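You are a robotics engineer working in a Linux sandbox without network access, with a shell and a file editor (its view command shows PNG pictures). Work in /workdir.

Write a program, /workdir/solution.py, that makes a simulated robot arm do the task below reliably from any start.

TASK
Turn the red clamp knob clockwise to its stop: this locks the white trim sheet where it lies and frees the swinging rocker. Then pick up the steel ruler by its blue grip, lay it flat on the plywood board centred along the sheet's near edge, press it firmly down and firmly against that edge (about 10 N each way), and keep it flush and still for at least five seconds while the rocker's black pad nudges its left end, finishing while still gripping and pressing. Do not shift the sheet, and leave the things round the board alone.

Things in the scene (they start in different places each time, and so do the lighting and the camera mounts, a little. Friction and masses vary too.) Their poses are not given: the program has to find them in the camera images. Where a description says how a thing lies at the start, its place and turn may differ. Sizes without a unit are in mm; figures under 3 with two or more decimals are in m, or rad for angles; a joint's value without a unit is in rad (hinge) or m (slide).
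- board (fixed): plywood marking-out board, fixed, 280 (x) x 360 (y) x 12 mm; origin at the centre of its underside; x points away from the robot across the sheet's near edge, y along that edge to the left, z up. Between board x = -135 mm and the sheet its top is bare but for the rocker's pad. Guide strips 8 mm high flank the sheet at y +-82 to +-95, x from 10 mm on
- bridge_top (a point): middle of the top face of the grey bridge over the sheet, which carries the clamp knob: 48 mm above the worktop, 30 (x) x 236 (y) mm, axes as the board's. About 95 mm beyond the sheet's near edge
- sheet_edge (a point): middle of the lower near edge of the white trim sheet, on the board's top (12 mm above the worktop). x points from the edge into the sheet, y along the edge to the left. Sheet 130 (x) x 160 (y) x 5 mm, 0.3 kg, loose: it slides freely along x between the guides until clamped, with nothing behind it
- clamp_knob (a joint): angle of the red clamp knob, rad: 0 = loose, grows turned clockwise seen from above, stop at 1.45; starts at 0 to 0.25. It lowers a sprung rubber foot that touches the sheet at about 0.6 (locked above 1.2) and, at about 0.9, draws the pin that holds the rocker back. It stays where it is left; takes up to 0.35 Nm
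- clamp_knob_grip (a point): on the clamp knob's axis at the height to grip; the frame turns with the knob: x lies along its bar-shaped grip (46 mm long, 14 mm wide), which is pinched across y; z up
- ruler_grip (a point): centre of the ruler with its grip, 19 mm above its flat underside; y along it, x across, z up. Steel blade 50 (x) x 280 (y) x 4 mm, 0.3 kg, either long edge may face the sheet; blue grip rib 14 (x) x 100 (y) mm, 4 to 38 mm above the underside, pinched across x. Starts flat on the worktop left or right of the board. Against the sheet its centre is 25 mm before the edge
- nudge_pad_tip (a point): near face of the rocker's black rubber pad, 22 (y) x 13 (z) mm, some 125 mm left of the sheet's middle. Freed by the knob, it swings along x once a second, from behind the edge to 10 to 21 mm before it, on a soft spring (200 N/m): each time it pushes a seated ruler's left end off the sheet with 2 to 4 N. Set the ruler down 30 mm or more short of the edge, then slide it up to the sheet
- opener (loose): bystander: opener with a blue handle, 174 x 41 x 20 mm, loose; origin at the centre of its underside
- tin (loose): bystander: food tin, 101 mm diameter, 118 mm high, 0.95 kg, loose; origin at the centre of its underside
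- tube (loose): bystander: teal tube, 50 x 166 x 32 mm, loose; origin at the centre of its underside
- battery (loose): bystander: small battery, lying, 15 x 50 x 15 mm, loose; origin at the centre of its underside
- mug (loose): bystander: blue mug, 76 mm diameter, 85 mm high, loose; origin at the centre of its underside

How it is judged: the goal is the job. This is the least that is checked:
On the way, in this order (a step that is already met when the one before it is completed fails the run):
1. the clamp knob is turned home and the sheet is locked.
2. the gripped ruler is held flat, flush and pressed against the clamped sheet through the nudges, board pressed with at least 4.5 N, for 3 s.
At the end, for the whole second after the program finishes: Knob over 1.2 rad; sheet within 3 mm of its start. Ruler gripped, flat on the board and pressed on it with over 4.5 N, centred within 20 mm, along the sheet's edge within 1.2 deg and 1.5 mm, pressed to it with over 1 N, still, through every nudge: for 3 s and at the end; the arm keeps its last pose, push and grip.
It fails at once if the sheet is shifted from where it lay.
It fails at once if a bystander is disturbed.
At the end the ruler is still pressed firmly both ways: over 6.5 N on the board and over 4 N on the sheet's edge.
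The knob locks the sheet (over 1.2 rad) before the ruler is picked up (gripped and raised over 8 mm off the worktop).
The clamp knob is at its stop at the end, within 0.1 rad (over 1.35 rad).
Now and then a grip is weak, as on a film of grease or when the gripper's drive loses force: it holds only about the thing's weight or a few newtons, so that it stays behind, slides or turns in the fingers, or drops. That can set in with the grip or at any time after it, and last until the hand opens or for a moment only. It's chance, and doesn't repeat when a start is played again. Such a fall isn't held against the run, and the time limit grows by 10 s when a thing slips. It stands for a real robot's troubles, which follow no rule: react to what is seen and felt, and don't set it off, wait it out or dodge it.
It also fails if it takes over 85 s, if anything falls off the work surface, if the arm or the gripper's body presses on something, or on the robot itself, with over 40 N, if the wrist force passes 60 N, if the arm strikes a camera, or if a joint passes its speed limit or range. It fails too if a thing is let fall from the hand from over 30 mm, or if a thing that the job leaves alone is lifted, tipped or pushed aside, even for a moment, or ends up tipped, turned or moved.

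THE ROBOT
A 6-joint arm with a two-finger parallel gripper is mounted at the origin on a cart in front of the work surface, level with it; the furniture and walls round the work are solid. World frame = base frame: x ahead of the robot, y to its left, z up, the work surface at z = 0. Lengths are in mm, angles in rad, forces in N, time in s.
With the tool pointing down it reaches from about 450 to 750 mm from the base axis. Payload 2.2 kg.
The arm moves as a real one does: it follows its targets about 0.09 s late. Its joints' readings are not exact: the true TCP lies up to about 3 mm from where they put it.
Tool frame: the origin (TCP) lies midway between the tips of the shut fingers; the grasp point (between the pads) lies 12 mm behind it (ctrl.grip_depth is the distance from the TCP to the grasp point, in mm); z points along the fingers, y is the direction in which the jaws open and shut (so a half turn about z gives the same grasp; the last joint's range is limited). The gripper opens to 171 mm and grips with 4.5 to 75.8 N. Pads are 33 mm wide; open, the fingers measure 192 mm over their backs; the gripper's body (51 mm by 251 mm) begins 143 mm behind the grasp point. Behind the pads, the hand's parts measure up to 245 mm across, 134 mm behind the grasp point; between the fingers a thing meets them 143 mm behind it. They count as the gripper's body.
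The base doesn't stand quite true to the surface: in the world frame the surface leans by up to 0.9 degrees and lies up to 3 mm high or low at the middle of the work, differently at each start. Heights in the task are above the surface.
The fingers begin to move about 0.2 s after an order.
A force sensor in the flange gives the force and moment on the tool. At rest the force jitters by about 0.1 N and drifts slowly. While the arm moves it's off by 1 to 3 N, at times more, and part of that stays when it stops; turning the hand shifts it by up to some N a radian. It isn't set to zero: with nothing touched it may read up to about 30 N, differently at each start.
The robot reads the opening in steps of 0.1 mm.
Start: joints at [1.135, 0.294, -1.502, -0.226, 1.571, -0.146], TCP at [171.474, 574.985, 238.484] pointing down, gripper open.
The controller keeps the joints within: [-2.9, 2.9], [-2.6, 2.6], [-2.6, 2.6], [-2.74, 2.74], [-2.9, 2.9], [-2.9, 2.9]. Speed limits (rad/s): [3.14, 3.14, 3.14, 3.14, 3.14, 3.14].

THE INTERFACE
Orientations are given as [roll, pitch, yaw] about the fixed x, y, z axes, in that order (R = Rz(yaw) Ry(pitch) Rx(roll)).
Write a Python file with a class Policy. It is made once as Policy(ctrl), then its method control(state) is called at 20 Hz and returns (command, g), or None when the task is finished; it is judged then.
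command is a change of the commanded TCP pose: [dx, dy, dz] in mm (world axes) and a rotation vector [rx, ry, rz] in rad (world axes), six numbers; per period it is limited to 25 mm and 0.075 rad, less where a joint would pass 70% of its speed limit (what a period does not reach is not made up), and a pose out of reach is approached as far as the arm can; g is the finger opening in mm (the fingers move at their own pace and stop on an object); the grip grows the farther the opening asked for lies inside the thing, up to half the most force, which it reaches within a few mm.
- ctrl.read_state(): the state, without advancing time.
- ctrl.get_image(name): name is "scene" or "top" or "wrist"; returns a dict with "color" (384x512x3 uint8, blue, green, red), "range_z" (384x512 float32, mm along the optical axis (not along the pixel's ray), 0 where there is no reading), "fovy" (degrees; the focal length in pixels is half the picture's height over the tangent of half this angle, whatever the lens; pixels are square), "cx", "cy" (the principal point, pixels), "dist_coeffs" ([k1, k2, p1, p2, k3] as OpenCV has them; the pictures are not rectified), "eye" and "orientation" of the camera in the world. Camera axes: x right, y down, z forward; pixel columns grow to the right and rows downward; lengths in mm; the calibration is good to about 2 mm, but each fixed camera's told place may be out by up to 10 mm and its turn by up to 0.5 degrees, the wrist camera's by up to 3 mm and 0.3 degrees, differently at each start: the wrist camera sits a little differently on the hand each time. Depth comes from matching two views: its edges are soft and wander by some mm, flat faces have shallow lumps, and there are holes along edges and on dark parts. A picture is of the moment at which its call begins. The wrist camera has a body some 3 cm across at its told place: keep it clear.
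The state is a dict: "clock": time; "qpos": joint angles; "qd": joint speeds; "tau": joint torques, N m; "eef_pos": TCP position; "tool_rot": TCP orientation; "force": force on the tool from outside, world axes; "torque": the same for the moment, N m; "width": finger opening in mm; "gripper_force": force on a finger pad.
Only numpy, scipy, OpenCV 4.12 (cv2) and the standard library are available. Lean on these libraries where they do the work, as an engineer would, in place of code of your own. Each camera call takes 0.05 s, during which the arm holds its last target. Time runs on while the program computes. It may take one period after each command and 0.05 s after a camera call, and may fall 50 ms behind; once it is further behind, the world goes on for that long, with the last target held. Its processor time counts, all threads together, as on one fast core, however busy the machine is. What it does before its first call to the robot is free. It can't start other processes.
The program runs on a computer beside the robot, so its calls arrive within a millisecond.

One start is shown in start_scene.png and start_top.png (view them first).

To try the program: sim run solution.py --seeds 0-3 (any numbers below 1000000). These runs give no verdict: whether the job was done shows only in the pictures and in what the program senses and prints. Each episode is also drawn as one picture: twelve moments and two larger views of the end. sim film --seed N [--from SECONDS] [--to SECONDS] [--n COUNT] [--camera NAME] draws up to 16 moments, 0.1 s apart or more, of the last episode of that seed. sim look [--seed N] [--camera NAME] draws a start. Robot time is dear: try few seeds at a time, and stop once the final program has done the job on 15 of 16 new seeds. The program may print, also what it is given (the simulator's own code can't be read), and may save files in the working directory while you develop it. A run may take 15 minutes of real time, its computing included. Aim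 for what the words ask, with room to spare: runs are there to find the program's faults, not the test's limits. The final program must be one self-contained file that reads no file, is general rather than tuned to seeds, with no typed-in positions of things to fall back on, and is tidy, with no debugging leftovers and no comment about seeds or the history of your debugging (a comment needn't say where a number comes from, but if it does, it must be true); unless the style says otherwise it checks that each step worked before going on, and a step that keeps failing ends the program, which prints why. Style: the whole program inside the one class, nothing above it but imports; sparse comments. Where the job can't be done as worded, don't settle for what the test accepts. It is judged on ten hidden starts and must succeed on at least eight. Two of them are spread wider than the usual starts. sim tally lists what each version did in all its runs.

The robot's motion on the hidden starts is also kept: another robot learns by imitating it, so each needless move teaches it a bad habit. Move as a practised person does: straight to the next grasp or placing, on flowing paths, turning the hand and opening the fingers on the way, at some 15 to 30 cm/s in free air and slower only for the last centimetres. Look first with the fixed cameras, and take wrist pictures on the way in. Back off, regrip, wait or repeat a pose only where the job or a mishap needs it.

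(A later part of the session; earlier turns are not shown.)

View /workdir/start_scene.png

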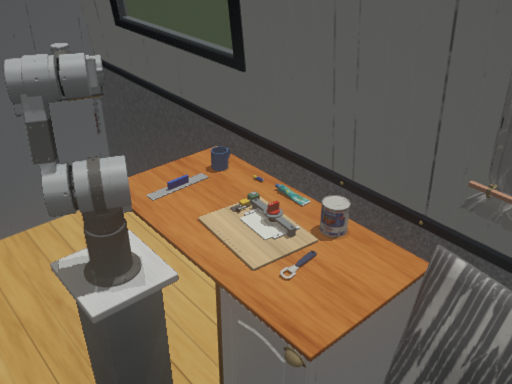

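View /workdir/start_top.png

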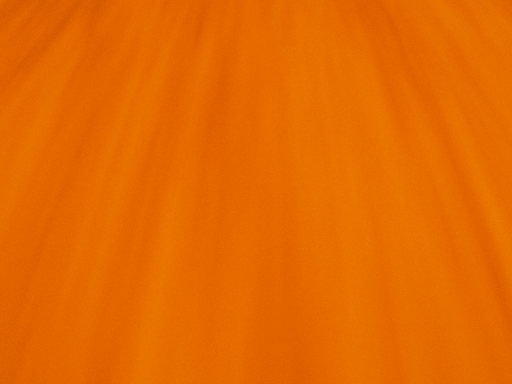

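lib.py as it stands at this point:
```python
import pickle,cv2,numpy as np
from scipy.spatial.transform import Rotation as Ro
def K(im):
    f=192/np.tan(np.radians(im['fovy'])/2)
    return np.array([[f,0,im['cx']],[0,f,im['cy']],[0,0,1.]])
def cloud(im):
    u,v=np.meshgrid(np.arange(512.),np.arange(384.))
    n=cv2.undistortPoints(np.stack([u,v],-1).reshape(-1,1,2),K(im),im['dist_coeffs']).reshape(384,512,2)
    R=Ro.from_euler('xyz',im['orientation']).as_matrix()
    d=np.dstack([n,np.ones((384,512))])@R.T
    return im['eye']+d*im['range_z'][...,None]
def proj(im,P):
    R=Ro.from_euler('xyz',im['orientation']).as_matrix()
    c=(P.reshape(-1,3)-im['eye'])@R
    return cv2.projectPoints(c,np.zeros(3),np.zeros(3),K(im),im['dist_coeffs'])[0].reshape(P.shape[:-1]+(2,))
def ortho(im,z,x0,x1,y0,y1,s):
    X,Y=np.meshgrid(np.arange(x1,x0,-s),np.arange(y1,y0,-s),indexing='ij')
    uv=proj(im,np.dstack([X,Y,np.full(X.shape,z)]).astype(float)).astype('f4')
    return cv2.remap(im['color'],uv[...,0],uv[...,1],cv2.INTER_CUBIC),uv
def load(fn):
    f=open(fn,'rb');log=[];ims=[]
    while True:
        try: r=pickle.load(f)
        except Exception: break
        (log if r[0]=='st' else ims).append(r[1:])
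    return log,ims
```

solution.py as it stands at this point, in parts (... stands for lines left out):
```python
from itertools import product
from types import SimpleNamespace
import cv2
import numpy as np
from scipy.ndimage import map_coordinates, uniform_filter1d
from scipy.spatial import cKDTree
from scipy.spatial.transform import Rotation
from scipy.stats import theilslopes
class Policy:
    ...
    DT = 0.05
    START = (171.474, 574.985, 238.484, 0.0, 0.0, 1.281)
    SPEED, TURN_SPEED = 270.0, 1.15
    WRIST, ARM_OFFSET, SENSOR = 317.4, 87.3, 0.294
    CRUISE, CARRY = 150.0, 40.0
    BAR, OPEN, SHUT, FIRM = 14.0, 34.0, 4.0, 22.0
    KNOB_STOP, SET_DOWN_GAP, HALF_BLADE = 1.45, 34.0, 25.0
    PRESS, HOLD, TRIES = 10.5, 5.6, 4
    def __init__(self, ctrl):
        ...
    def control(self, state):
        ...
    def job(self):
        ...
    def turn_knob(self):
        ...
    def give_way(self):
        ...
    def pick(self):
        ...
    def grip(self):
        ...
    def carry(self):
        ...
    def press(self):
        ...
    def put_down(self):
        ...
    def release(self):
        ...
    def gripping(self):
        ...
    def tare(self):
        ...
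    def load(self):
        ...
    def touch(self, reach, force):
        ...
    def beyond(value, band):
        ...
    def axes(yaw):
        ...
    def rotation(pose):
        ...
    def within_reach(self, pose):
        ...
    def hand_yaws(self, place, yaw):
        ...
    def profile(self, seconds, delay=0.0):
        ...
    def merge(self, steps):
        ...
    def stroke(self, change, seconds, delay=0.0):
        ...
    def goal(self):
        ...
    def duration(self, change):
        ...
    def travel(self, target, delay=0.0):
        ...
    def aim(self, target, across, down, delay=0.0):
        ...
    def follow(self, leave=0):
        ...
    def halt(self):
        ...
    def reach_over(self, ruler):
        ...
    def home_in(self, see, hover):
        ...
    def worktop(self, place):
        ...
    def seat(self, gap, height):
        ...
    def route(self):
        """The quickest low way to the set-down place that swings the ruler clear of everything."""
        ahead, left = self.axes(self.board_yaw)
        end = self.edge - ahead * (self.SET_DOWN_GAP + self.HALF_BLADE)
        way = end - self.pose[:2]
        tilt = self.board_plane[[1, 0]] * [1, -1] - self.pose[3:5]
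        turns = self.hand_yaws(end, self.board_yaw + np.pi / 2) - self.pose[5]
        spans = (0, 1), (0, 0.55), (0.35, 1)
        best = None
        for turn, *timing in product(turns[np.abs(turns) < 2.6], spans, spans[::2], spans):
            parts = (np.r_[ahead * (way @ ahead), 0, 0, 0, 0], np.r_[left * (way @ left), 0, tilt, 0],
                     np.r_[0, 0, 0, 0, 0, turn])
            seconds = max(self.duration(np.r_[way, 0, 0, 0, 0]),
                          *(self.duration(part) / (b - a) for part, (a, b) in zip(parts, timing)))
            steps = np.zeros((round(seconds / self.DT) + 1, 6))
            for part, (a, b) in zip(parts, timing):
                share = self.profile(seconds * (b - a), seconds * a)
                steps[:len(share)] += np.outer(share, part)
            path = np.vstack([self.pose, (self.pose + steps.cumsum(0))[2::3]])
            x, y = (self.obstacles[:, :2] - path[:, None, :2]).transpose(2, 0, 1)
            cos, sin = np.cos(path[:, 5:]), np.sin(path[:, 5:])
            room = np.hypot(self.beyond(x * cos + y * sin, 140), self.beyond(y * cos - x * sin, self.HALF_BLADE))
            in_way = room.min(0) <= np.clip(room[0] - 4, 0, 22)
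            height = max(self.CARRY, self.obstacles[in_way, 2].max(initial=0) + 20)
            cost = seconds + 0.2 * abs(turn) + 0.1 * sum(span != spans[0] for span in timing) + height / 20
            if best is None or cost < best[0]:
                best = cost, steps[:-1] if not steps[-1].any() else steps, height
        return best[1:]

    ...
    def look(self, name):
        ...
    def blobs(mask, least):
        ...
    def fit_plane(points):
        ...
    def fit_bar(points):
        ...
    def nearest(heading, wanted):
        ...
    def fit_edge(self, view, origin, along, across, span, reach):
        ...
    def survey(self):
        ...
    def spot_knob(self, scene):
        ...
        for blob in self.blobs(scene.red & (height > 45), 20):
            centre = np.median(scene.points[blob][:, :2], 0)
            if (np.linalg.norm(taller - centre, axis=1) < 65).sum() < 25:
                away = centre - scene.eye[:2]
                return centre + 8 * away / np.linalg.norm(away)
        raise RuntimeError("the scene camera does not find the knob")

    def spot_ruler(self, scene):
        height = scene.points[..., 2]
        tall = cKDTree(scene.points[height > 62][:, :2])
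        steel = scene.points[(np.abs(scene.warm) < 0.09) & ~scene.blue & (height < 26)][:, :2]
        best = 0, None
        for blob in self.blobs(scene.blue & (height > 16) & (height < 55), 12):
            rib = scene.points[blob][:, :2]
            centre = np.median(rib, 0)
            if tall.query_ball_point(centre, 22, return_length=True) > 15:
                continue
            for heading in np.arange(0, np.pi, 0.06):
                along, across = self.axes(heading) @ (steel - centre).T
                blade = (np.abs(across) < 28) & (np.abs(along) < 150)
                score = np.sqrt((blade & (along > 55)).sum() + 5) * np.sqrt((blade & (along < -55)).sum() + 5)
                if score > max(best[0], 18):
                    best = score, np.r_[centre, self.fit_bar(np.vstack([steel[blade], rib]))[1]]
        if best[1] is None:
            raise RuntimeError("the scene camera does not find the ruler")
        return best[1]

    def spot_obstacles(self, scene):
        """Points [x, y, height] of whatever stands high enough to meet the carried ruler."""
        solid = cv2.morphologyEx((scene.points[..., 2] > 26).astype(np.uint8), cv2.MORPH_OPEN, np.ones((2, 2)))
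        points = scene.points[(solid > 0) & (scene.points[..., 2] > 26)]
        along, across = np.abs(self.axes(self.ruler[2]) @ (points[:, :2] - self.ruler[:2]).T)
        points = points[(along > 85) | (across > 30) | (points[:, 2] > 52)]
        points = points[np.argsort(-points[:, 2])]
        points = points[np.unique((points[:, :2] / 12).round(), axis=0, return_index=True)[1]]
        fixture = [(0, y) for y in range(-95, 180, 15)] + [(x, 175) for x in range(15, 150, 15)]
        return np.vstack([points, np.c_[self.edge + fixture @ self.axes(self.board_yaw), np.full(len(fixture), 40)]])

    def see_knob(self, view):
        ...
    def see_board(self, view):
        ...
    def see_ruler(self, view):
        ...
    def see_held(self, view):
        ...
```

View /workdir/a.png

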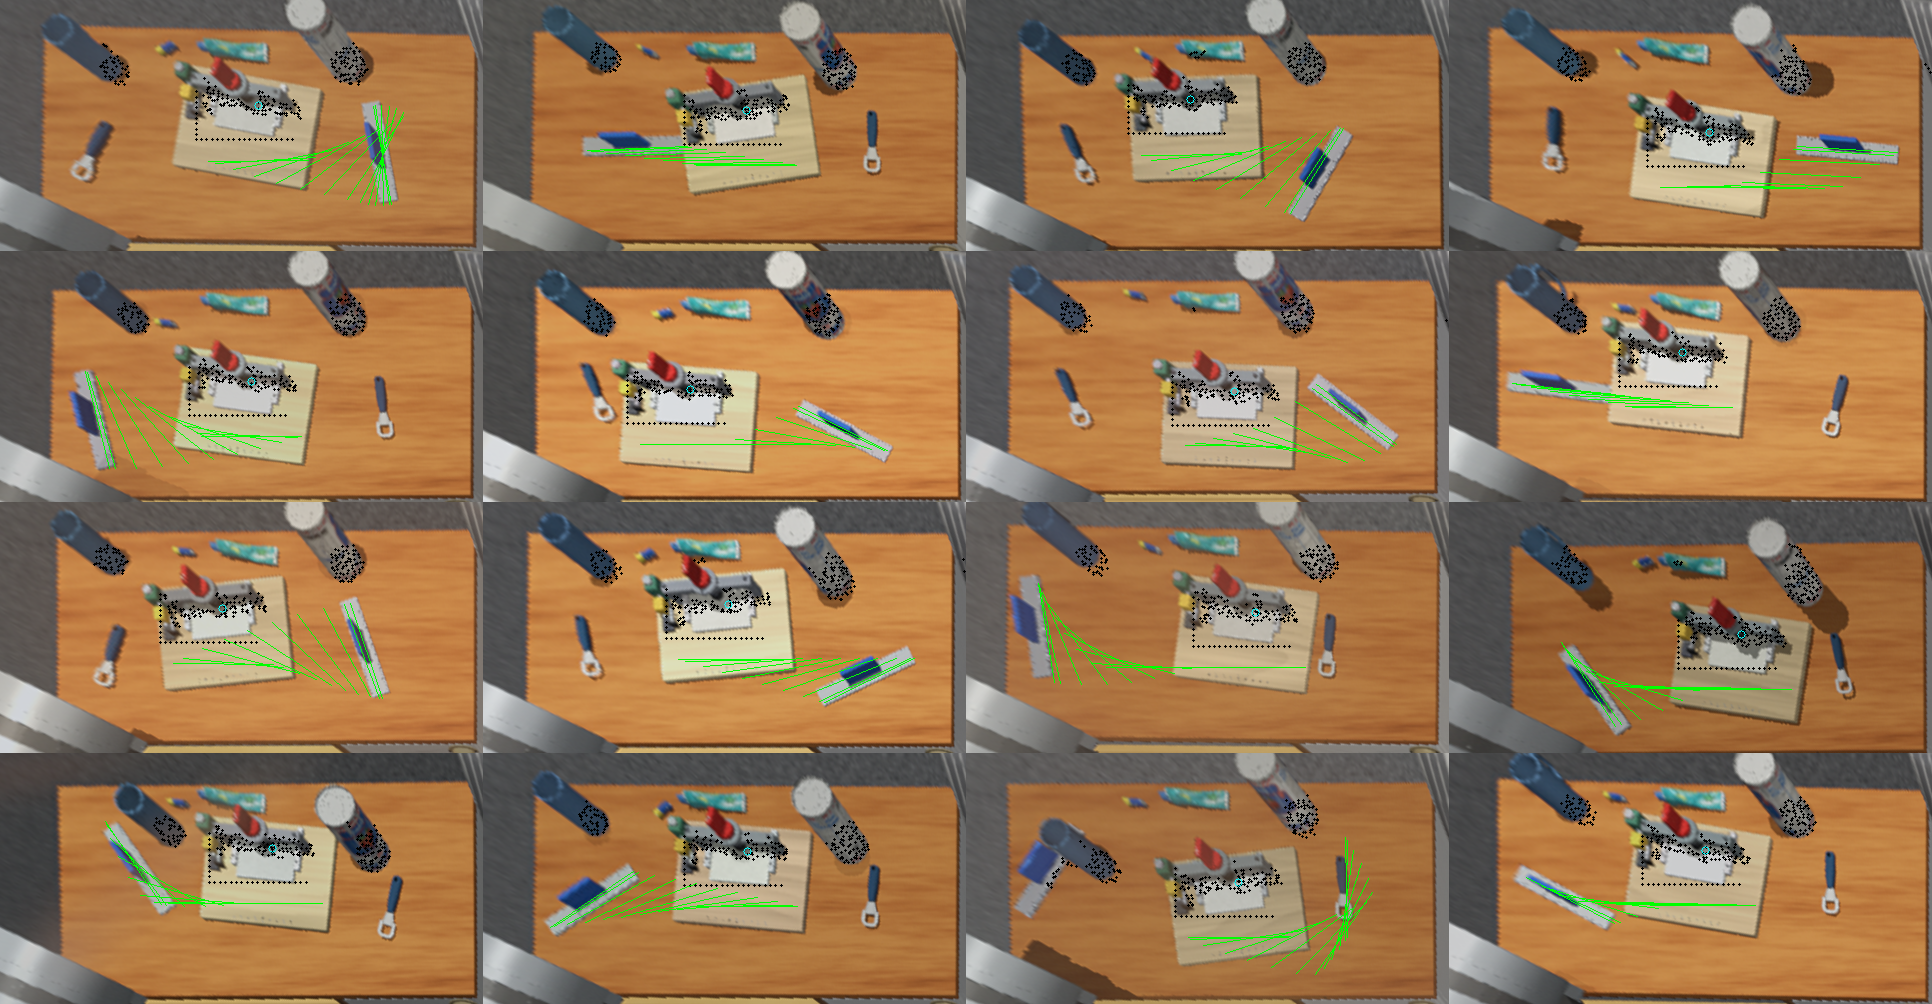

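```bash
cd /workdir; cat > v2.py <<'E'
from lib import *
from solution import Policy
from scipy.spatial import cKDTree
class C:
    def __init__(s,o): s.o=o
    def read_state(s): return s.o['st']
    def get_image(s,n): return s.o[n]
for k in range(16):
    o=pickle.load(open(f'd/p{k}.pkl','rb'));self=Policy(C(o));scene=self.survey()
    height = scene.points[..., 2]
    tall = cKDTree(scene.points[height > 62][:, :2])
    steel = scene.points[(np.abs(scene.warm) < 0.09) & ~scene.blue & (height < 14)][:, :2]
    print(k,'warm wood',np.median(scene.warm[abs(height)<3]).round(2))
    for blob in self.blobs(scene.blue & (height > 16) & (height < 55), 12):
        rib = scene.points[blob][:, :2];centre = np.median(rib, 0);b=(-1,)
        for heading in np.arange(0, np.pi, 0.06):
            along, across = self.axes(heading) @ (steel - centre).T
            blade = (np.abs(across) < 28) & (np.abs(along) < 150)
            a,c=int((blade & (along > 55)).sum()),int((blade & (along < -55)).sum());b=max(b,(int(blade.sum()),a,c))
        print('   ',centre.round(),len(rib),np.percentile(height[blob],[50,90]).round(),'tall',tall.query_ball_point(centre, 22, return_length=True),b)
E
python3 v2.py
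```

```text
0 warm wood 0.3
    [ 465. -421.] 163 [29. 36.] tall 0 (635, 188, 266)
    [688. 301.] 68 [38. 50.] tall 46 (16, 4, 3)
    [667. 332.] 17 [39. 52.] tall 21 (16, 8, 5)
1 warm wood 0.33
    [717. 284.] 121 [36. 52.] tall 38 (21, 0, 12)
    [484. 218.] 109 [26. 34.] tall 0 (333, 101, 139)
    [ 677. -380.] 35 [49. 54.] tall 195 (62, 10, 0)
2 warm wood 0.32
    [ 421. -333.] 207 [29. 38.] tall 0 (664, 242, 245)
    [687. 312.] 116 [36. 51.] tall 37 (13, 1, 0)
3 warm wood 0.32
    [ 481. -466.] 183 [30. 36.] tall 0 (711, 229, 286)
    [691. 274.] 123 [36. 50.] tall 39 (11, 0, 6)
    [ 644. -303.] 25 [47. 52.] tall 119 (89, 0, 58)
4 warm wood 0.32
    [426. 378.] 106 [26. 33.] tall 0 (317, 97, 129)
    [684. 252.] 80 [36. 51.] tall 43 (21, 0, 4)
    [ 680. -343.] 29 [50. 53.] tall 189 (60, 0, 0)
5 warm wood 0.31
    [ 403. -358.] 133 [32. 40.] tall 0 (685, 190, 277)
    [688. 303.] 108 [35. 51.] tall 40 (17, 0, 12)
    [ 693. -338.] 30 [50. 54.] tall 183 (47, 5, 0)
    [ 672. -293.] 14 [50. 54.] tall 131 (49, 0, 14)
6 warm wood 0.31
    [ 441. -445.] 127 [32. 39.] tall 0 (782, 209, 310)
    [693. 319.] 112 [34. 51.] tall 46 (10, 2, 0)
    [ 683. -283.] 23 [50. 54.] tall 163 (62, 0, 7)
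    [ 721. -320.] 14 [49. 53.] tall 137 (63, 19, 0)
7 warm wood 0.31
    [689. 279.] 104 [37. 52.] tall 47 (21, 0, 6)
    [514. 334.] 71 [27. 33.] tall 0 (300, 87, 119)
    [ 476. -438.] 13 [17. 19.] tall 0 (153, 55, 7)
8 warm wood 0.32
    [ 483. -376.] 100 [33. 40.] tall 0 (620, 177, 238)
    [708. 328.] 12 [49. 54.] tall 34 (33, 1, 2)
9 warm wood 0.31
    [ 400. -431.] 229 [29. 37.] tall 0 (766, 266, 302)
    [694. 281.] 132 [37. 50.] tall 45 (12, 0, 4)
    [739.  74.] 12 [23. 28.] tall 0 (59, 4, 51)
10 warm wood 0.32
    [716. 268.] 128 [35. 52.] tall 37 (14, 0, 0)
    [532. 425.] 93 [26. 33.] tall 0 (279, 96, 117)
    [ 506. -382.] 20 [18. 19.] tall 0 (141, 82, 8)
11 warm wood 0.34
    [687. 279.] 140 [36. 51.] tall 36 (13, 0, 0)
    [389. 259.] 90 [27. 34.] tall 0 (341, 87, 157)
12 warm wood 0.32
    [592. 277.] 42 [30. 35.] tall 0 (321, 75, 155)
    [ 576. -405.] 31 [51. 54.] tall 221 (81, 0, 49)
    [ 619. -434.] 19 [48. 52.] tall 150 (61, 22, 0)
    [ 483. -453.] 15 [18. 19.] tall 0 (146, 97, 2)
13 warm wood 0.33
    [690. 315.] 126 [35. 50.] tall 35 (46, 0, 42)
    [491. 345.] 119 [26. 33.] tall 0 (317, 111, 117)
14 warm wood 0.31
    [567. 399.] 121 [26. 34.] tall 0 (176, 114, 5)
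    [552. 240.] 97 [37. 51.] tall 47 (48, 29, 0)
    [ 678. -300.] 21 [50. 54.] tall 191 (69, 1, 4)
    [ 522. -415.] 16 [18. 20.] tall 0 (144, 63, 8)
15 warm wood 0.32
    [714. 262.] 121 [36. 52.] tall 41 (13, 0, 10)
    [486. 309.] 57 [28. 34.] tall 0 (307, 83, 144)
    [ 680. -299.] 19 [45. 53.] tall 82 (70, 3, 18)
    [ 565. -427.] 16 [18. 21.] tall 0 (116, 95, 2)
```

```bash
cd /workdir; python3 - <<'E'
s=open('solution.py').read()
a=s.index("    def spot_ruler"); b=s.index("    def spot_obstacles")
s=s[:a]+'''    def spot_ruler(self, scene):
        height = scene.points[..., 2]
        blue = scene.blue & (height > 20) & (height < 58)
        blue[blue] = cKDTree(scene.points[height > 66][:, :2]).query(scene.points[blue][:, :2])[0] > 18
        grey = (np.abs(scene.warm) < 0.09) & ~scene.blue & (height < 14)
        steel = scene.points[grey][:, :2]
        best = 2500, None
        for blob in self.blobs(blue, 10):
            rib = scene.points[blob][:, :2]
            centre = np.median(rib, 0)
            for heading in np.arange(0, np.pi, 0.06):
                along, across = np.abs(self.axes(heading) @ (steel - centre).T)
                blade = steel[(across < 28) & (along < 150)]
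                if len(rib) * len(blade) > best[0]:
                    best = len(rib) * len(blade), np.r_[centre, self.fit_bar(np.vstack([blade, rib]))[1]]
        if best[1] is not None:
            return best[1]
        # The grip may be hidden behind something tall; a stretch of blade still leads there.
        for blob in self.blobs(grey & (height < 10), 50):
            centre, heading = self.fit_bar(scene.points[blob])[:2]
            if np.linalg.norm(centre - self.edge) > 150:
                return np.r_[centre, heading]
        raise RuntimeError("the scene camera does not find the ruler")

'''+s[b:]
s=s.replace("+ height / 20","+ height / 12 + 2 * (height > self.CARRY)")
s=s.replace("spans = (0, 1), (0, 0.55), (0.35, 1)","spans = (0, 1), (0.3, 1), (0, 0.7), (0, 0.5)").replace("spans, spans[::2], spans):","spans, spans[:2], spans):")
open('solution.py','w').write(s)
E
OMP_NUM_THREADS=1 python3 v.py | head -16
cat > go.sh <<'E'
cat solution.py wrap.txt > dev.py; sim run dev.py --seeds $1
E
cat > plot.py <<'E'
from lib import *
import sys
np.set_printoptions(precision=2,suppress=True,linewidth=220)
log,ims=load(f'logs/{int(sys.argv[1]):03d}.pkl');t0,t1=float(sys.argv[2]),float(sys.argv[3]);k=int(sys.argv[4]) if len(sys.argv)>4 else 1
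for i,(t,st,p,z,g,dt,sent) in enumerate(log):
    if t0<=st['clock']<=t1 and i%k==0:
        R=Ro.from_euler('xyz',st['tool_rot']);F=st['force']-R.apply(z[:3]);T=st['torque']-R.apply(z[3:]);M=T-np.cross([0,0,-.294],F)
        print(f"{t[-14:]:14s} {st['clock']:.2f}",p[:3],(p[3:]*57.3),'e',(st['eef_pos']-sent).round(1),'F',F.round(1),'M',M,f"w{st['width']:.1f} g{st['gripper_force']:.0f}",f'CPU{dt:.3f}' if dt>.04 else '')
E
bash go.sh 0
```

```text
0 [603. -74.] [ 463.41 -421.17   -2.97] 249 51 -1.74 40 [0.044 0.01  0.003 0.03 ]
1 [591. -88.] [484.5  218.83   1.61] 261 33 -0.04 60 [0.042 0.012 0.003 0.014]
2 [621.  20.] [ 421.16 -332.37    2.59] 272 36 -1.02 40 [0.041 0.012 0.003 0.029]
3 [529. -81.] [ 481.13 -466.12    1.51] 274 40 0.06 40 [0.036 0.01  0.003 0.015]
4 [535. -55.] [427.57 378.32  -2.91] 251 47 1.33 40 [0.039 0.008 0.003 0.031]
5 [513.  69.] [ 402.73 -357.08    1.11] 246 42 0.46 40 [0.038 0.011 0.003 0.016]
6 [ 508. -103.] [ 441.5  -444.41    0.93] 254 50 0.64 40 [0.038 0.011 0.003 0.016]
7 [615.  -3.] [514.81 336.08   1.46] 255 50 0.11 40 [0.039 0.01  0.003 0.016]
8 [601.  26.] [ 482.57 -377.6    -2.83] 242 43 -1.88 40 [0.039 0.008 0.003 0.03 ]
9 [614. -38.] [ 400.21 -431.46    2.02] 256 39 -0.45 40 [0.039 0.013 0.003 0.018]
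10 [ 592. -161.] [531.68 424.99  -2.97] 251 54 1.4 40 [0.04  0.008 0.003 0.033]
11 [ 529. -168.] [390.22 259.76  -2.57] 278 42 1.0 40 [0.041 0.01  0.004 0.039]
12 [ 633. -112.] [592.36 277.7   -2.55] 255 40 0.98 40 [0.037 0.009 0.003 0.028]
13 [625. -90.] [491.71 343.69   2.16] 250 60 -0.59 40 [0.035 0.009 0.003 0.03 ]
14 [ 536. -112.] [566.95 400.39   2.56] 262 69 2.16 68 [0.036 0.007 0.003 0.031]
15 [627. -68.] [486.87 309.67   1.09] 255 38 0.48 40 [0.036 0.008 0.002 0.013]
seed 0: ran (32.56 s, 0.21 s of it while the program computed)
  peaks (forces smoothed over 0.04 s; joint_speed as a share of its limit): {'wrist_N': 24.31, 'joint_speed': 0.49}
  printed:
    log 0
      board True [512.9 -53.6] -0.1658 [1.00000e-04 1.27000e-02 1.64635e+01] d 91.5
    3.06 knob [603.103, -68.707, 73.455, 0.013, -0.0, -0.34]
      board True [513.  -53.9] -0.1663 [2.70000e-03 1.30000e-02 1.57246e+01] d 94.3
    3.71 knob [605.975, -69.554, 74.2, 0.013, -0.003, -0.343]
    9.21 ruler [473.641, -411.151, 9.98, 0.013, -0.003, 0.185]
    9.86 ruler [473.012, -413.17, 10.747, 0.012, 0.001, 0.187]
    route 53 [-18.25, 369.0, 0.0, 0.0, -0.0, 1.22] 40
    12.96 held True [0.0943, 0.2275, -0.3018, 0.0022, 0.0001]
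    15.11 held True [-0.0107, 0.1254, -0.3553, 0.0026, 0.0003]
      board True [516.4 -54.3] -0.1688 [-3.70000e-03  7.60000e-03  1.82001e+01] d 90.9
    Holding with 11.5 N on the board and 10.3 N on the edge
seed 0 drawn, picture: /workdir/pics/film_19_0.png
1 run
```

View /workdir/pics/film_19_0.png

```bash
cd /workdir; python3 plot.py 0 2.9 7.6 1; python3 plot.py 0 9.8 13.2 2
```

```bash
cd /workdir; python3 plot.py 0 15 20 1;  python3 plot.py 0 20 33 4
```

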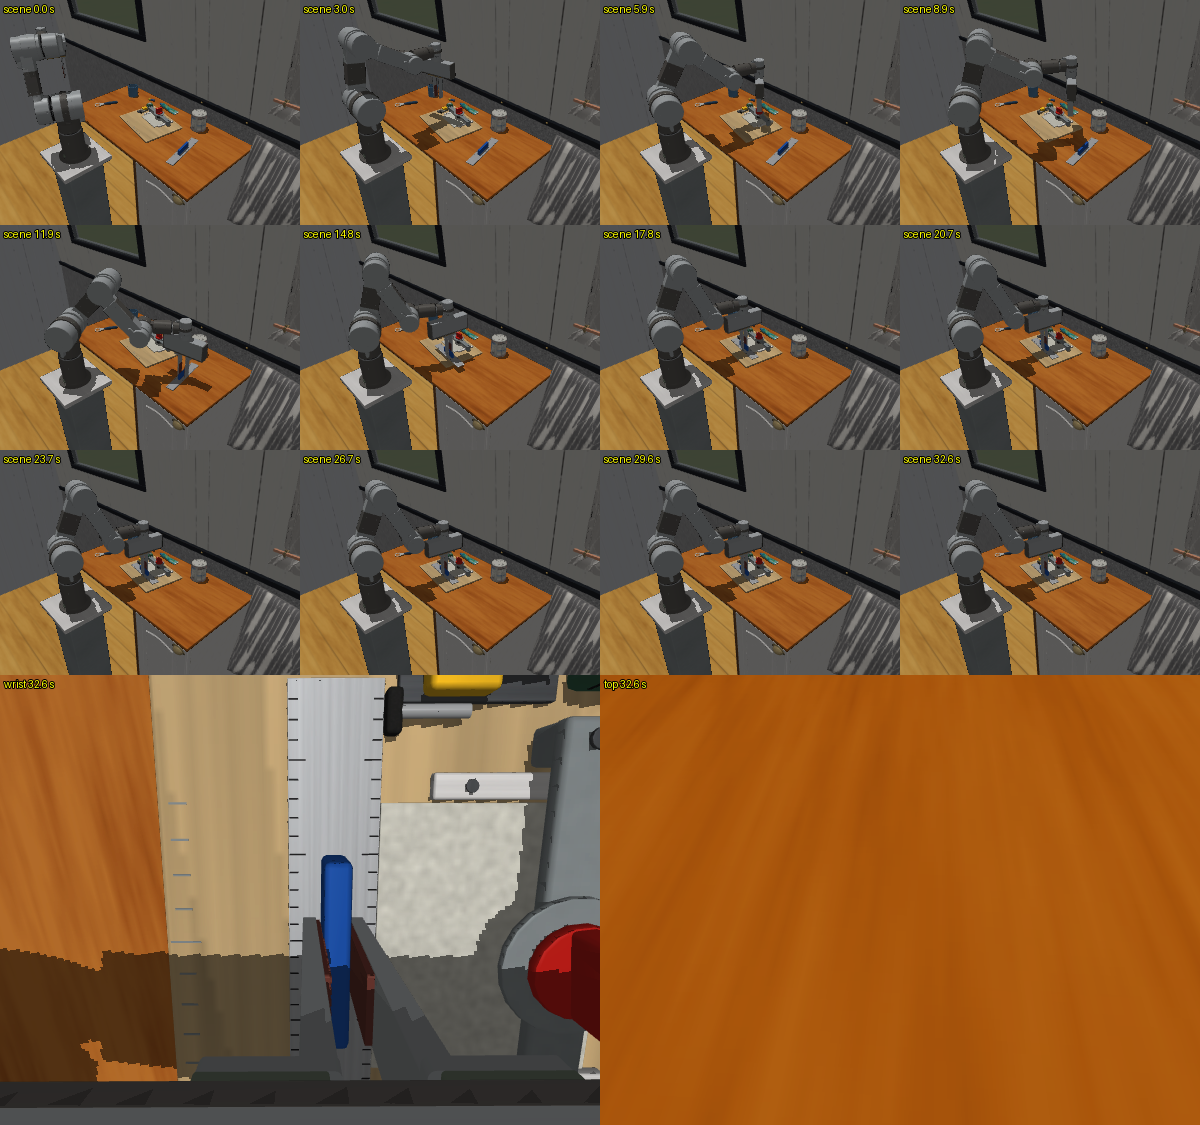

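```text
home_in/follow 2.91 [528.4   36.99 165.26] [ 0.    0.   12.66] e [-19.9  28.9   5.4] F [  8.8   2.4 -11.6] M [-0.72  2.31 -0.08] w34.0 g0 
home_in/follow 2.96 [535.84  25.79 163.73] [ 0.    0.   11.39] e [-19.9  29.    5.3] F [  8.1   3.2 -11.1] M [-0.95  2.09 -0.08] w34.0 g0 
home_in/follow 3.01 [543.28  14.58 162.2 ] [ 0.    0.   10.12] e [-19.9  29.    5.2] F [  7.    1.8 -11.2] M [-0.56  1.8  -0.08] w34.0 g0 
home_in/follow 3.06 [550.71   3.38 160.65] [ 0.   -0.    8.82] e [-19.9  29.    5.2] F [  8.9   2.9 -10.8] M [-0.86  2.33 -0.08] w34.0 g0 CPU0.090
home_in/follow 3.16 [558.16  -7.7  158.89] [ 0.02 -0.    7.17] e [-16.1  20.6   3.6] F [  8.8  -2.2 -12.6] M [ 0.1   2.25 -0.09] w34.0 g0 
home_in/follow 3.21 [565.61 -18.59 156.75] [ 0.05 -0.    4.94] e [-19.5  28.5   4.8] F [  6.1   7.4 -12.3] M [-1.66  1.74 -0.07] w34.0 g0 
home_in/follow 3.26 [573.03 -29.18 154.1 ] [ 0.11 -0.    2.01] e [-19.7  29.4   7.2] F [  8.3   3.8 -10.7] M [-1.07  2.24 -0.07] w34.0 g0 
home_in/follow 3.31 [580.1  -39.01 150.95] [ 0.2  -0.   -1.54] e [-18.8  27.2   9.3] F [  9.6  -0.1 -10.9] M [-0.18  2.54 -0.07] w34.0 g0 
home_in/follow 3.36 [586.5  -47.65 147.39] [ 0.31 -0.   -5.44] e [-17.6  25.4  10.4] F [  8.3   0.9 -11.2] M [-0.33  2.19 -0.07] w34.0 g0 
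home_in/follow 3.41 [591.95 -54.82 143.56] [ 0.42 -0.   -9.35] e [-16.1  22.   10.9] F [  8.1   0.4 -10.8] M [-0.25  2.1  -0.06] w34.0 g0 
home_in/follow 3.46 [596.3  -60.37 139.66] [  0.53  -0.01 -12.91] e [-14.1  17.9  10.8] F [  9.1   0.6 -10.8] M [-0.36  2.39 -0.07] w34.0 g0 
home_in/follow 3.51 [599.48 -64.33 135.9 ] [  0.61  -0.01 -15.79] e [-11.5  13.7  10.4] F [ 10.1   0.1 -12.3] M [-0.22  2.65 -0.08] w34.0 g0 
home_in/follow 3.56 [601.54 -66.84 132.46] [  0.68  -0.01 -17.81] e [-8.7  9.5  9.6] F [ 10.1  -2.3 -11.7] M [ 0.44  2.63 -0.09] w34.0 g0 
home_in/follow 3.61 [602.64 -68.16 129.53] [  0.71  -0.01 -18.96] e [-6.1  5.7  8.4] F [  9.2  -1.2 -13.1] M [ 0.09  2.39 -0.09] w34.0 g0 
home_in/follow 3.66 [603.06 -68.65 127.19] [  0.73  -0.01 -19.41] e [-4.   2.8  6.7] F [  9.1  -2.  -12.1] M [ 0.32  2.37 -0.09] w34.0 g0 
home_in/follow 3.71 [603.17 -68.73 125.4 ] [  0.73  -0.01 -19.47] e [-2.6  1.   5. ] F [  9.3  -2.1 -11.9] M [ 0.38  2.43 -0.09] w34.0 g0 CPU0.131
home_in/follow 3.81 [603.65 -68.87 123.64] [  0.73  -0.04 -19.49] e [-2.4  0.3  2.1] F [  8.2  -1.5 -13.5] M [ 0.26  2.22 -0.09] w34.0 g0 
home_in/follow 3.86 [604.54 -69.13 121.37] [  0.74  -0.08 -19.55] e [-1.9  0.6  4.8] F [  8.2  -0.9 -11.2] M [ 0.14  2.21 -0.08] w34.0 g0 
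home_in/follow 3.91 [605.43 -69.39 118.2 ] [  0.74  -0.13 -19.6 ] e [-0.9  0.4  8.5] F [  9.1  -0.4 -10.5] M [-0.01  2.42 -0.07] w34.0 g0 
home_in/follow 3.96 [605.91 -69.54 113.88] [  0.74  -0.15 -19.63] e [-0.3  0.1 11.6] F [  8.4  -1.1 -10.1] M [ 0.13  2.25 -0.07] w34.0 g0 
home_in/follow 4.01 [605.97 -69.55 108.39] [  0.74  -0.15 -19.63] e [ 0.3  0.1 14.1] F [  8.8  -0.2 -10.6] M [-0.07  2.37 -0.07] w34.0 g0 
home_in/follow 4.06 [605.97 -69.55 102.11] [  0.74  -0.15 -19.63] e [ 0.8  0.2 16.2] F [ 8.9 -0.7 -9.8] M [ 0.07  2.38 -0.08] w34.0 g0 
home_in/follow 4.11 [605.97 -69.55  95.54] [  0.74  -0.15 -19.63] e [ 0.9  0.  17.3] F [  9.3  -1.4 -10.1] M [ 0.23  2.49 -0.08] w34.0 g0 
home_in/follow 4.16 [605.97 -69.55  89.26] [  0.74  -0.15 -19.63] e [ 0.7  0.1 17.2] F [  8.9  -2.1 -11.1] M [ 0.48  2.37 -0.08] w34.0 g0 
home_in/follow 4.21 [605.97 -69.55  83.78] [  0.74  -0.15 -19.63] e [ 0.2  0.3 15.8] F [  9.5  -1.1 -11.2] M [ 0.18  2.54 -0.08] w34.0 g0 
home_in/follow 4.26 [605.97 -69.55  79.48] [  0.74  -0.15 -19.63] e [-0.2  0.4 13.2] F [  9.3  -1.9 -11.4] M [ 0.37  2.49 -0.09] w34.0 g0 
home_in/follow 4.31 [605.97 -69.55  76.54] [  0.74  -0.15 -19.63] e [-0.7  0.4  9.6] F [  8.8  -1.1 -12.7] M [ 0.15  2.35 -0.08] w34.0 g0 
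home_in/follow 4.36 [605.97 -69.55  74.9 ] [  0.74  -0.15 -19.63] e [-1.2  0.6  5.6] F [  8.5  -1.  -12.9] M [ 0.13  2.28 -0.08] w34.0 g0 
home_in/follow 4.41 [605.97 -69.55  74.27] [  0.74  -0.15 -19.63] e [-1.5  0.7  2. ] F [  8.3  -0.3 -12.6] M [-0.07  2.22 -0.08] w34.0 g0 
_knob/give_way 4.46 [605.97 -69.55  74.2 ] [  0.74  -0.15 -19.63] e [-1.4  0.6 -0.3] F [0.1 0.1 0. ] M [-0.05  0.01  0.  ] w34.0 g0 
_knob/give_way 4.51 [605.97 -69.55  74.2 ] [  0.74  -0.15 -19.63] e [-0.9  0.4 -0.9] F [-0.3 -0.2  0.4] M [ 0.05 -0.08 -0.  ] w34.0 g0 
_knob/give_way 4.56 [605.97 -69.55  74.2 ] [  0.74  -0.15 -19.63] e [-0.2  0.2 -0.4] F [-0.1  0.7  0.6] M [-0.18 -0.01  0.  ] w34.0 g0 
_knob/give_way 4.61 [605.97 -69.55  74.2 ] [  0.74  -0.15 -19.63] e [0.4 0.1 0.3] F [-0.5  0.4  1.7] M [-0.11 -0.19  0.01] w34.0 g0 
_knob/give_way 4.66 [605.97 -69.55  74.2 ] [  0.74  -0.15 -19.63] e [0.2 0.  0.1] F [-0.8  0.1  0.9] M [-0.02 -0.2   0.01] w34.0 g0 
_knob/give_way 4.71 [605.97 -69.55  74.2 ] [  0.74  -0.15 -19.63] e [ 0.   0.1 -0.1] F [-0.8  0.4  0.6] M [-0.1  -0.2   0.01] w31.3 g0 
_knob/give_way 4.76 [605.97 -69.55  74.2 ] [  0.74  -0.15 -19.63] e [0.3 0.  0.2] F [-0.5  0.1  0.5] M [-0.03 -0.13  0.01] w26.5 g0 
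_knob/give_way 4.81 [605.97 -69.55  74.2 ] [  0.74  -0.15 -19.63] e [ 0.3 -0.   0.3] F [-0.8 -0.   0.9] M [-0.   -0.21  0.02] w22.3 g0 
_knob/give_way 4.86 [605.97 -69.55  74.2 ] [  0.74  -0.15 -19.63] e [ 0.3 -0.   0.2] F [-0.8  0.1  0.3] M [-0.03 -0.2   0.01] w19.6 g0 
_knob/give_way 4.91 [605.97 -69.55  74.2 ] [  0.74  -0.15 -19.63] e [ 0.2 -0.   0.2] F [-0.3  0.1  0.3] M [-0.02 -0.08  0.01] w17.3 g0 
_knob/give_way 4.96 [605.97 -69.55  74.2 ] [  0.74  -0.15 -19.63] e [ 0.3 -0.1  0.3] F [-0.7  0.4  0.6] M [-0.11 -0.18  0.  ] w15.2 g0 
_knob/give_way 5.01 [605.97 -69.55  74.2 ] [  0.74  -0.15 -19.63] e [ 0.2 -0.6  0.3] F [-1.7 -0.7  1.5] M [-0.07 -0.12 -0.11] w13.9 g38 
_knob/give_way 5.06 [605.97 -69.55  74.2 ] [  0.74  -0.15 -19.63] e [ 0.1 -0.6  0.3] F [-1.3 -0.5  1.1] M [-0.16 -0.12 -0.11] w13.9 g38 
_knob/give_way 5.11 [605.97 -69.56  74.2 ] [  0.74  -0.15 -19.63] e [ 0.1 -0.6  0.3] F [-1.2 -0.8  1.6] M [-0.1  -0.16 -0.11] w13.9 g38 
_knob/give_way 5.16 [605.97 -69.56  74.2 ] [  0.74  -0.15 -19.63] e [ 0.2 -0.6  0.3] F [-1.4 -0.6  1.4] M [-0.08 -0.23 -0.08] w13.9 g38 
_knob/give_way 5.21 [605.97 -69.56  74.2 ] [  0.74  -0.15 -19.63] e [ 0.2 -0.6  0.3] F [-0.9 -0.7  1.2] M [-0.15 -0.13 -0.1 ] w13.9 g38 
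_knob/give_way 5.26 [605.97 -69.56  74.2 ] [  0.74  -0.15 -19.65] e [ 0.1 -0.6  0.2] F [-0.9 -0.7  1.7] M [-0.07 -0.12 -0.08] w13.9 g38 
_knob/give_way 5.31 [605.97 -69.57  74.2 ] [  0.74  -0.15 -19.84] e [ 0.1 -0.6  0.2] F [-0.7 -0.7  1.2] M [-0.11 -0.12 -0.09] w13.9 g38 
_knob/give_way 5.36 [605.97 -69.57  74.2 ] [  0.74  -0.15 -20.33] e [ 0.1 -0.6  0.3] F [-0.8 -0.6  1.9] M [-0.14 -0.13 -0.07] w13.9 g38 
_knob/give_way 5.41 [605.97 -69.57  74.2 ] [  0.74  -0.15 -21.25] e [ 0.2 -0.6  0.3] F [-0.6 -0.6  1.5] M [-0.18 -0.15  0.17] w13.9 g38 
_knob/give_way 5.46 [605.97 -69.58  74.2 ] [  0.74  -0.15 -22.66] e [ 0.2 -0.6  0.3] F [-0.6 -1.3  1.4] M [-0.01 -0.18  0.22] w13.9 g38 
_knob/give_way 5.51 [605.97 -69.59  74.2 ] [  0.74  -0.15 -24.61] e [ 0.1 -0.6  0.3] F [-0.4 -0.9  1.5] M [-0.07 -0.09  0.21] w13.9 g38 
_knob/give_way 5.56 [605.97 -69.6   74.2 ] [  0.74  -0.15 -27.05] e [ 0.1 -0.6  0.3] F [-0.2 -0.6  1.8] M [-0.24 -0.05  0.23] w13.9 g38 
_knob/give_way 5.61 [605.97 -69.6   74.2 ] [  0.74  -0.15 -29.92] e [ 0.1 -0.6  0.3] F [-0.4 -0.1  1.9] M [-0.35 -0.09  0.22] w13.9 g38 
_knob/give_way 5.66 [605.97 -69.61  74.2 ] [  0.74  -0.15 -33.1 ] e [ 0.1 -0.6  0.3] F [ 0.2 -0.5  1.6] M [-0.25  0.07  0.22] w13.9 g38 
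_knob/give_way 5.71 [605.97 -69.62  74.2 ] [  0.74  -0.15 -36.44] e [ 0.1 -0.6  0.3] F [ 0.4 -1.   1.9] M [-0.1   0.13  0.22] w13.9 g38 
_knob/give_way 5.76 [605.97 -69.63  74.2 ] [  0.74  -0.15 -39.81] e [ 0.1 -0.7  0.3] F [-0.5 -0.2  1.4] M [-0.31 -0.12  0.24] w13.9 g38 
_knob/give_way 5.81 [605.97 -69.64  74.2 ] [  0.74  -0.15 -43.17] e [ 0.1 -0.6  0.3] F [-0.2  0.5  1.5] M [-0.55 -0.03  0.23] w13.9 g38 
_knob/give_way 5.86 [605.97 -69.64  74.2 ] [  0.74  -0.15 -46.53] e [ 0.1 -0.6  0.3] F [-0.1 -0.1  1.8] M [-0.37  0.01  0.22] w13.9 g38 
_knob/give_way 5.91 [605.97 -69.65  74.2 ] [  0.74  -0.15 -49.9 ] e [ 0.1 -0.6  0.3] F [-0.3 -0.   1.9] M [-0.39 -0.04  0.22] w13.9 g38 
_knob/give_way 5.96 [605.97 -69.66  74.2 ] [  0.74  -0.15 -53.26] e [ 0.1 -0.6  0.2] F [-0.3  0.3  2.1] M [-0.5  -0.    0.22] w13.9 g38 
_knob/give_way 6.01 [605.97 -69.67  74.2 ] [  0.74  -0.15 -56.62] e [ 0.1 -0.6  0.2] F [-0.6  1.1  1.9] M [-0.71 -0.05  0.24] w13.9 g38 
_knob/give_way 6.06 [605.97 -69.68  74.2 ] [  0.74  -0.15 -59.98] e [ 0.1 -0.6  0.3] F [-0.1  0.8  1.9] M [-0.64  0.1   0.25] w13.9 g38 
_knob/give_way 6.11 [605.97 -69.69  74.2 ] [  0.74  -0.15 -63.35] e [ 0.1 -0.6  0.3] F [-0.7  0.9  2.5] M [-0.64 -0.04  0.26] w13.9 g38 
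_knob/give_way 6.16 [605.97 -69.69  74.2 ] [  0.74  -0.15 -66.71] e [ 0.1 -0.6  0.3] F [-1.2  1.2  2.3] M [-0.74 -0.14  0.27] w13.9 g38 
_knob/give_way 6.21 [605.97 -69.7   74.2 ] [  0.74  -0.15 -70.07] e [ 0.1 -0.6  0.3] F [-1.1  0.4  2.3] M [-0.53 -0.08  0.27] w13.9 g38 
_knob/give_way 6.26 [605.97 -69.71  74.2 ] [  0.74  -0.15 -73.41] e [ 0.1 -0.6  0.3] F [-1.3  0.9  2.4] M [-0.63 -0.13  0.29] w13.9 g38 
_knob/give_way 6.31 [605.96 -69.72  74.2 ] [  0.74  -0.15 -76.59] e [ 0.  -0.6  0.3] F [-1.6  1.1  2.5] M [-0.7  -0.15  0.31] w13.9 g38 
_knob/give_way 6.36 [605.96 -69.73  74.2 ] [  0.74  -0.15 -79.46] e [ 0.  -0.6  0.2] F [-0.9  1.   2.8] M [-0.69  0.08  0.31] w13.9 g38 
_knob/give_way 6.41 [605.95 -69.73  74.2 ] [  0.74  -0.15 -81.91] e [ 0.1 -0.6  0.3] F [-1.1  1.4  2.8] M [-0.81  0.07  0.32] w13.9 g38 
_knob/give_way 6.46 [605.94 -69.74  74.2 ] [  0.74  -0.15 -83.85] e [ 0.1 -0.5  0.2] F [-1.2  1.6  2.8] M [-0.82  0.08  0.34] w13.9 g38 
_knob/give_way 6.51 [605.92 -69.74  74.2 ] [  0.74  -0.15 -85.27] e [ 0.1 -0.6  0.3] F [-2.   1.4  3. ] M [-0.77 -0.12  0.34] w13.9 g38 
_knob/give_way 6.56 [605.91 -69.75  74.2 ] [  0.74  -0.15 -86.19] e [ 0.1 -0.6  0.3] F [-1.8  1.2  2.9] M [-0.69 -0.05  0.36] w13.9 g38 
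_knob/give_way 6.61 [605.9  -69.76  74.2 ] [  0.74  -0.15 -87.37] e [ 0.1 -0.6  0.3] F [-0.8  1.9  2.9] M [-0.95  0.19  0.35] w13.9 g38 
_knob/give_way 6.66 [605.9  -69.77  74.2 ] [  0.74  -0.15 -88.24] e [ 0.1 -0.6  0.3] F [0.3 2.3 2.9] M [-1.06  0.36  0.37] w13.9 g38 
_knob/give_way 6.71 [605.9  -69.77  74.2 ] [  0.74  -0.15 -88.95] e [ 0.1 -0.5  0.2] F [0.4 2.1 2.5] M [-1.03  0.32  0.37] w13.9 g38 
_knob/give_way 6.76 [605.9  -69.78  74.2 ] [  0.74  -0.15 -89.64] e [ 0.1 -0.5  0.3] F [-0.5  1.9  2.8] M [-0.96  0.11  0.37] w13.9 g38 
_knob/give_way 6.81 [605.9  -69.79  74.2 ] [  0.74  -0.15 -90.32] e [ 0.  -0.5  0.2] F [-0.2  1.6  2.4] M [-0.85  0.22  0.37] w13.9 g38 
_knob/give_way 6.86 [605.9 -69.8  74.2] [  0.74  -0.15 -91.01] e [ 0.1 -0.6  0.3] F [-0.3  2.1  2.7] M [-1.    0.17  0.38] w13.9 g38 
_knob/give_way 6.91 [605.9  -69.81  74.2 ] [  0.74  -0.15 -91.7 ] e [ 0.1 -0.5  0.3] F [-0.5  2.3  3.2] M [-1.08  0.15  0.38] w13.9 g38 
_knob/give_way 6.96 [605.89 -69.82  74.2 ] [  0.74  -0.15 -92.39] e [ 0.1 -0.5  0.3] F [-0.6  1.6  3. ] M [-0.93  0.17  0.37] w13.9 g38 
_knob/give_way 7.01 [605.88 -69.84  74.2 ] [  0.74  -0.15 -93.07] e [ 0.1 -0.5  0.3] F [-0.5  1.3  2.9] M [-0.89  0.26  0.38] w13.9 g38 
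_knob/give_way 7.06 [605.87 -69.86  74.2 ] [  0.74  -0.15 -93.76] e [ 0.1 -0.5  0.3] F [-0.7  1.7  3.1] M [-1.    0.24  0.39] w13.9 g38 
_knob/give_way 7.11 [605.86 -69.88  74.2 ] [  0.74  -0.15 -94.45] e [ 0.1 -0.5  0.3] F [-0.8  2.   3.3] M [-1.14  0.18  0.41] w13.9 g38 
release        7.16 [605.86 -69.88  74.2 ] [  0.74  -0.15 -93.3 ] e [ 0.1 -0.5  0.3] F [0.1 1.5 3.6] M [-1.13  0.32  1.19] w13.9 g38 
release        7.21 [605.86 -69.88  74.2 ] [  0.74  -0.15 -93.3 ] e [ 0.1 -0.5  0.2] F [0.2 1.2 2.5] M [-1.1   0.27  1.48] w14.0 g38 
release        7.26 [605.86 -69.88  74.2 ] [  0.74  -0.15 -93.3 ] e [ 0.1 -0.5  0.3] F [0.2 1.  2.5] M [-1.06  0.3   1.41] w14.0 g38 
release        7.31 [605.86 -69.88  74.2 ] [  0.74  -0.15 -93.3 ] e [ 0.1 -0.5  0.2] F [0.6 0.7 2.4] M [-1.03  0.43  1.32] w14.0 g38 
release        7.36 [605.86 -69.88  74.2 ] [  0.74  -0.15 -93.3 ] e [ 0.1 -0.4  0.3] F [0.4 0.4 2.5] M [-0.98  0.4   1.29] w13.9 g38 
release        7.41 [605.86 -69.88  74.2 ] [  0.74  -0.15 -93.3 ] e [0.4 1.1 0.1] F [1.6 3.3 1.2] M [-0.82  0.34  0.02] w16.7 g0 
home_in/follow 7.46 [605.86 -69.88  74.29] [  0.74  -0.15 -93.3 ] e [ 0.   1.6 -0.4] F [1.2 3.2 0.4] M [-0.84  0.31  0.03] w21.8 g0 
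home_in/follow 7.51 [605.86 -69.88  75.09] [  0.74  -0.15 -93.3 ] e [ 0.1  1.3 -1.1] F [1.6 3.3 0.6] M [-0.91  0.4   0.03] w27.7 g0 
home_in/follow 7.56 [605.86 -69.88  77.19] [  0.74  -0.15 -93.3 ] e [ 0.   0.8 -3.1] F [2.  2.6 1.2] M [-0.76  0.51  0.03] w31.8 g0 
home_in/follow 9.86 [ 473.63 -411.2    71.35] [ 0.74 -0.15 10.61] e [ 0.4  1.  19.1] F [-1.2 -1.9  0.1] M [ 0.45 -0.31  0.01] w34.0 g0 
home_in/follow 10.01 [ 473.33 -412.16   63.24] [ 0.72 -0.03 10.67] e [-0.5  2.1  9.7] F [-0.9 -0.  -0.6] M [ 0.04 -0.2  -0.  ] w34.0 g0 
home_in/follow 10.11 [ 473.03 -413.12   54.43] [ 0.7   0.08 10.74] e [ 2.1 -0.8 14.8] F [-0.1 -1.5  2.7] M [ 0.35 -0.03  0.01] w34.0 g0 
home_in/follow 10.21 [ 473.01 -413.17   41.48] [ 0.7   0.08 10.74] e [ 1.3 -0.2 17.5] F [-0.4 -0.5  0.7] M [ 0.14 -0.11 -0.  ] w34.0 g0 
home_in/follow 10.31 [ 473.01 -413.17   27.33] [ 0.7   0.08 10.74] e [ 1.2 -0.9 19.9] F [-0.1 -2.   1.9] M [ 0.52 -0.01 -0.01] w34.0 g0 
home_in/follow 10.41 [ 473.01 -413.17   16.56] [ 0.7   0.08 10.74] e [ 0.7 -0.2 15.6] F [-0.5 -0.8  1.1] M [ 0.19 -0.14 -0.01] w34.0 g0 
home_in/follow 10.51 [ 473.01 -413.17   11.52] [ 0.7   0.08 10.74] e [-0.2  0.8  7. ] F [ 0.1 -1.3  0.4] M [ 0.36  0.04 -0.01] w34.0 g0 
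pick/touch     10.61 [ 473.01 -413.17   10.5 ] [ 0.7   0.08 10.74] e [-0.6  1.1  0.6] F [ 0.2 -0.3 -1. ] M [0.11 0.06 0.  ] w34.0 g0 
pick/touch     10.71 [ 473.01 -413.17   10.  ] [ 0.7   0.08 10.74] e [0.1 0.1 0.6] F [-0.1 -0.2  0.9] M [ 0.05 -0.04  0.  ] w34.0 g0 
pick/touch     10.81 [ 473.01 -413.17    9.5 ] [ 0.7   0.08 10.74] e [ 0.8 -0.6  1.9] F [-0.4  0.2  1.2] M [-0.06 -0.12  0.01] w34.0 g0 
pick/touch     10.91 [ 473.01 -413.17    9.  ] [ 0.7   0.08 10.74] e [ 0.7 -0.7  2. ] F [0.2 0.4 0.5] M [-0.12  0.07  0.  ] w34.0 g0 
pick/touch     11.01 [ 473.01 -413.17    8.5 ] [ 0.7   0.08 10.74] e [ 0.5 -0.5  1.6] F [ 0.1  0.2 -0.5] M [-0.05  0.02 -0.  ] w34.0 g0 
pick/touch     11.11 [ 473.01 -413.17    8.  ] [ 0.7   0.08 10.74] e [ 0.2 -0.2  1.1] F [-0.6 -0.3 -0.7] M [ 0.06 -0.15  0.01] w34.0 g0 
pick/touch     11.21 [ 473.01 -413.17    7.5 ] [ 0.7   0.08 10.74] e [ 0.1 -0.1  0.8] F [-0.3  0.  -0.7] M [-0.01 -0.1  -0.  ] w34.0 g0 
pick/touch     11.31 [ 473.01 -413.17    7.  ] [ 0.7   0.08 10.74] e [ 0.1 -0.1  0.8] F [-0.6 -0.2 -0.6] M [ 0.05 -0.17  0.01] w34.0 g0 
pick/touch     11.41 [ 473.01 -413.17    6.5 ] [ 0.7   0.08 10.74] e [ 0.1 -0.   0.7] F [-0.2 -0.4 -0.5] M [ 0.11 -0.05  0.02] w34.0 g0 
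pick/touch     11.51 [ 473.01 -413.17    6.  ] [ 0.7   0.08 10.74] e [ 0.  -0.   0.7] F [-0.2 -0.  -0.7] M [-0.01 -0.04  0.01] w34.0 g0 
pick/touch     11.61 [ 473.01 -413.17    5.5 ] [ 0.7   0.08 10.74] e [ 0.  -0.   0.7] F [-0.4 -0.  -0.2] M [-0.   -0.11 -0.  ] w34.0 g0 
pick/touch     11.71 [ 473.01 -413.17    5.  ] [ 0.7   0.08 10.74] e [ 0.1 -0.   0.7] F [-0.8  0.9  2.4] M [-0.05 -0.02 -0.  ] w34.0 g1 
pick/grip      11.81 [ 473.01 -413.17    5.25] [ 0.7   0.08 10.74] e [ 0.3 -0.4  0.4] F [-0.9  1.2  3.7] M [-0.07  0.   -0.02] w34.0 g2 
pick/grip      11.91 [ 473.01 -413.17    5.25] [ 0.7   0.08 10.74] e [ 0.3 -0.4  0.4] F [-0.5  0.5  2.9] M [-0.02 -0.01 -0.01] w34.0 g1 
pick/grip      12.01 [ 473.01 -413.17    5.23] [ 0.7   0.08 10.74] e [ 0.2 -0.6  0.5] F [ 0.5 -1.9  0.7] M [ 0.22  0.06 -0.  ] w31.2 g0 
pick/grip      12.11 [ 473.01 -413.17    5.23] [ 0.7   0.08 10.74] e [ 0.3 -0.5  0.5] F [-0.8  2.6  4.9] M [-0.16  0.05  0.01] w20.3 g5 
pick/grip      12.21 [ 473.01 -413.17    5.24] [ 0.7   0.08 10.74] e [ 0.5 -0.3  0.4] F [0.5 0.7 2.3] M [-0.12 -0.11  0.04] w13.9 g38 
carry/follow   12.31 [ 473.01 -413.17    6.29] [ 0.7   0.08 10.74] e [ 0.4 -0.4 -0.6] F [ 0.3 -0.1  1.6] M [-0.17 -0.12 -0.  ] w13.9 g38 
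carry/follow   12.41 [ 473.01 -413.17   12.69] [ 0.7   0.08 10.74] e [ 0.2 -0.2 -7. ] F [ 0.7 -1.   1.7] M [-0.16 -0.21  0.  ] w13.9 g38 
carry/follow   12.51 [ 473.01 -413.17   24.43] [ 0.7   0.08 10.74] e [ -2.2   2.3 -17.7] F [ 0.4  0.6 -5.2] M [-0.22  0.09 -0.  ] w13.9 g38 
carry/follow   12.61 [ 473.01 -413.17   36.18] [ 0.7   0.08 10.74] e [ -3.    3.2 -19.8] F [-0.8  0.9 -5.1] M [-0.23 -0.15 -0.  ] w13.9 g38 
carry          12.71 [ 472.98 -413.16   42.58] [ 0.7   0.08 10.75] e [ -0.7   0.7 -10.2] F [ 0.2 -0.5 -1.9] M [ 0.13  0.02 -0.01] w13.9 g38 
carry          12.81 [ 472.   -413.     43.62] [ 0.7   0.08 11.27] e [ 1.5 -1.  -0.7] F [ 0.3  0.4 -1.7] M [-0.16  0.07 -0.01] w13.9 g38 
carry          12.91 [ 468.62 -412.43   43.62] [ 0.7   0.08 13.07] e [ 4.3 -0.9  1. ] F [ 0.5 -0.5 -3.1] M [ 0.14  0.07 -0.01] w13.9 g38 
carry          13.06 [ 462.25 -411.36   43.62] [ 0.7   0.08 16.44] e [ 5.1  0.3 -2.1] F [ 0.  -0.2 -4.3] M [ 0.04  0.08 -0.02] w13.9 g38 
carry          13.16 [ 453.48 -409.89   43.62] [ 0.7   0.08 21.09] e [10.5 -1.  -1.2] F [ 1.8 -0.3 -2.7] M [ 0.05  0.33 -0.01] w13.9 g38
```

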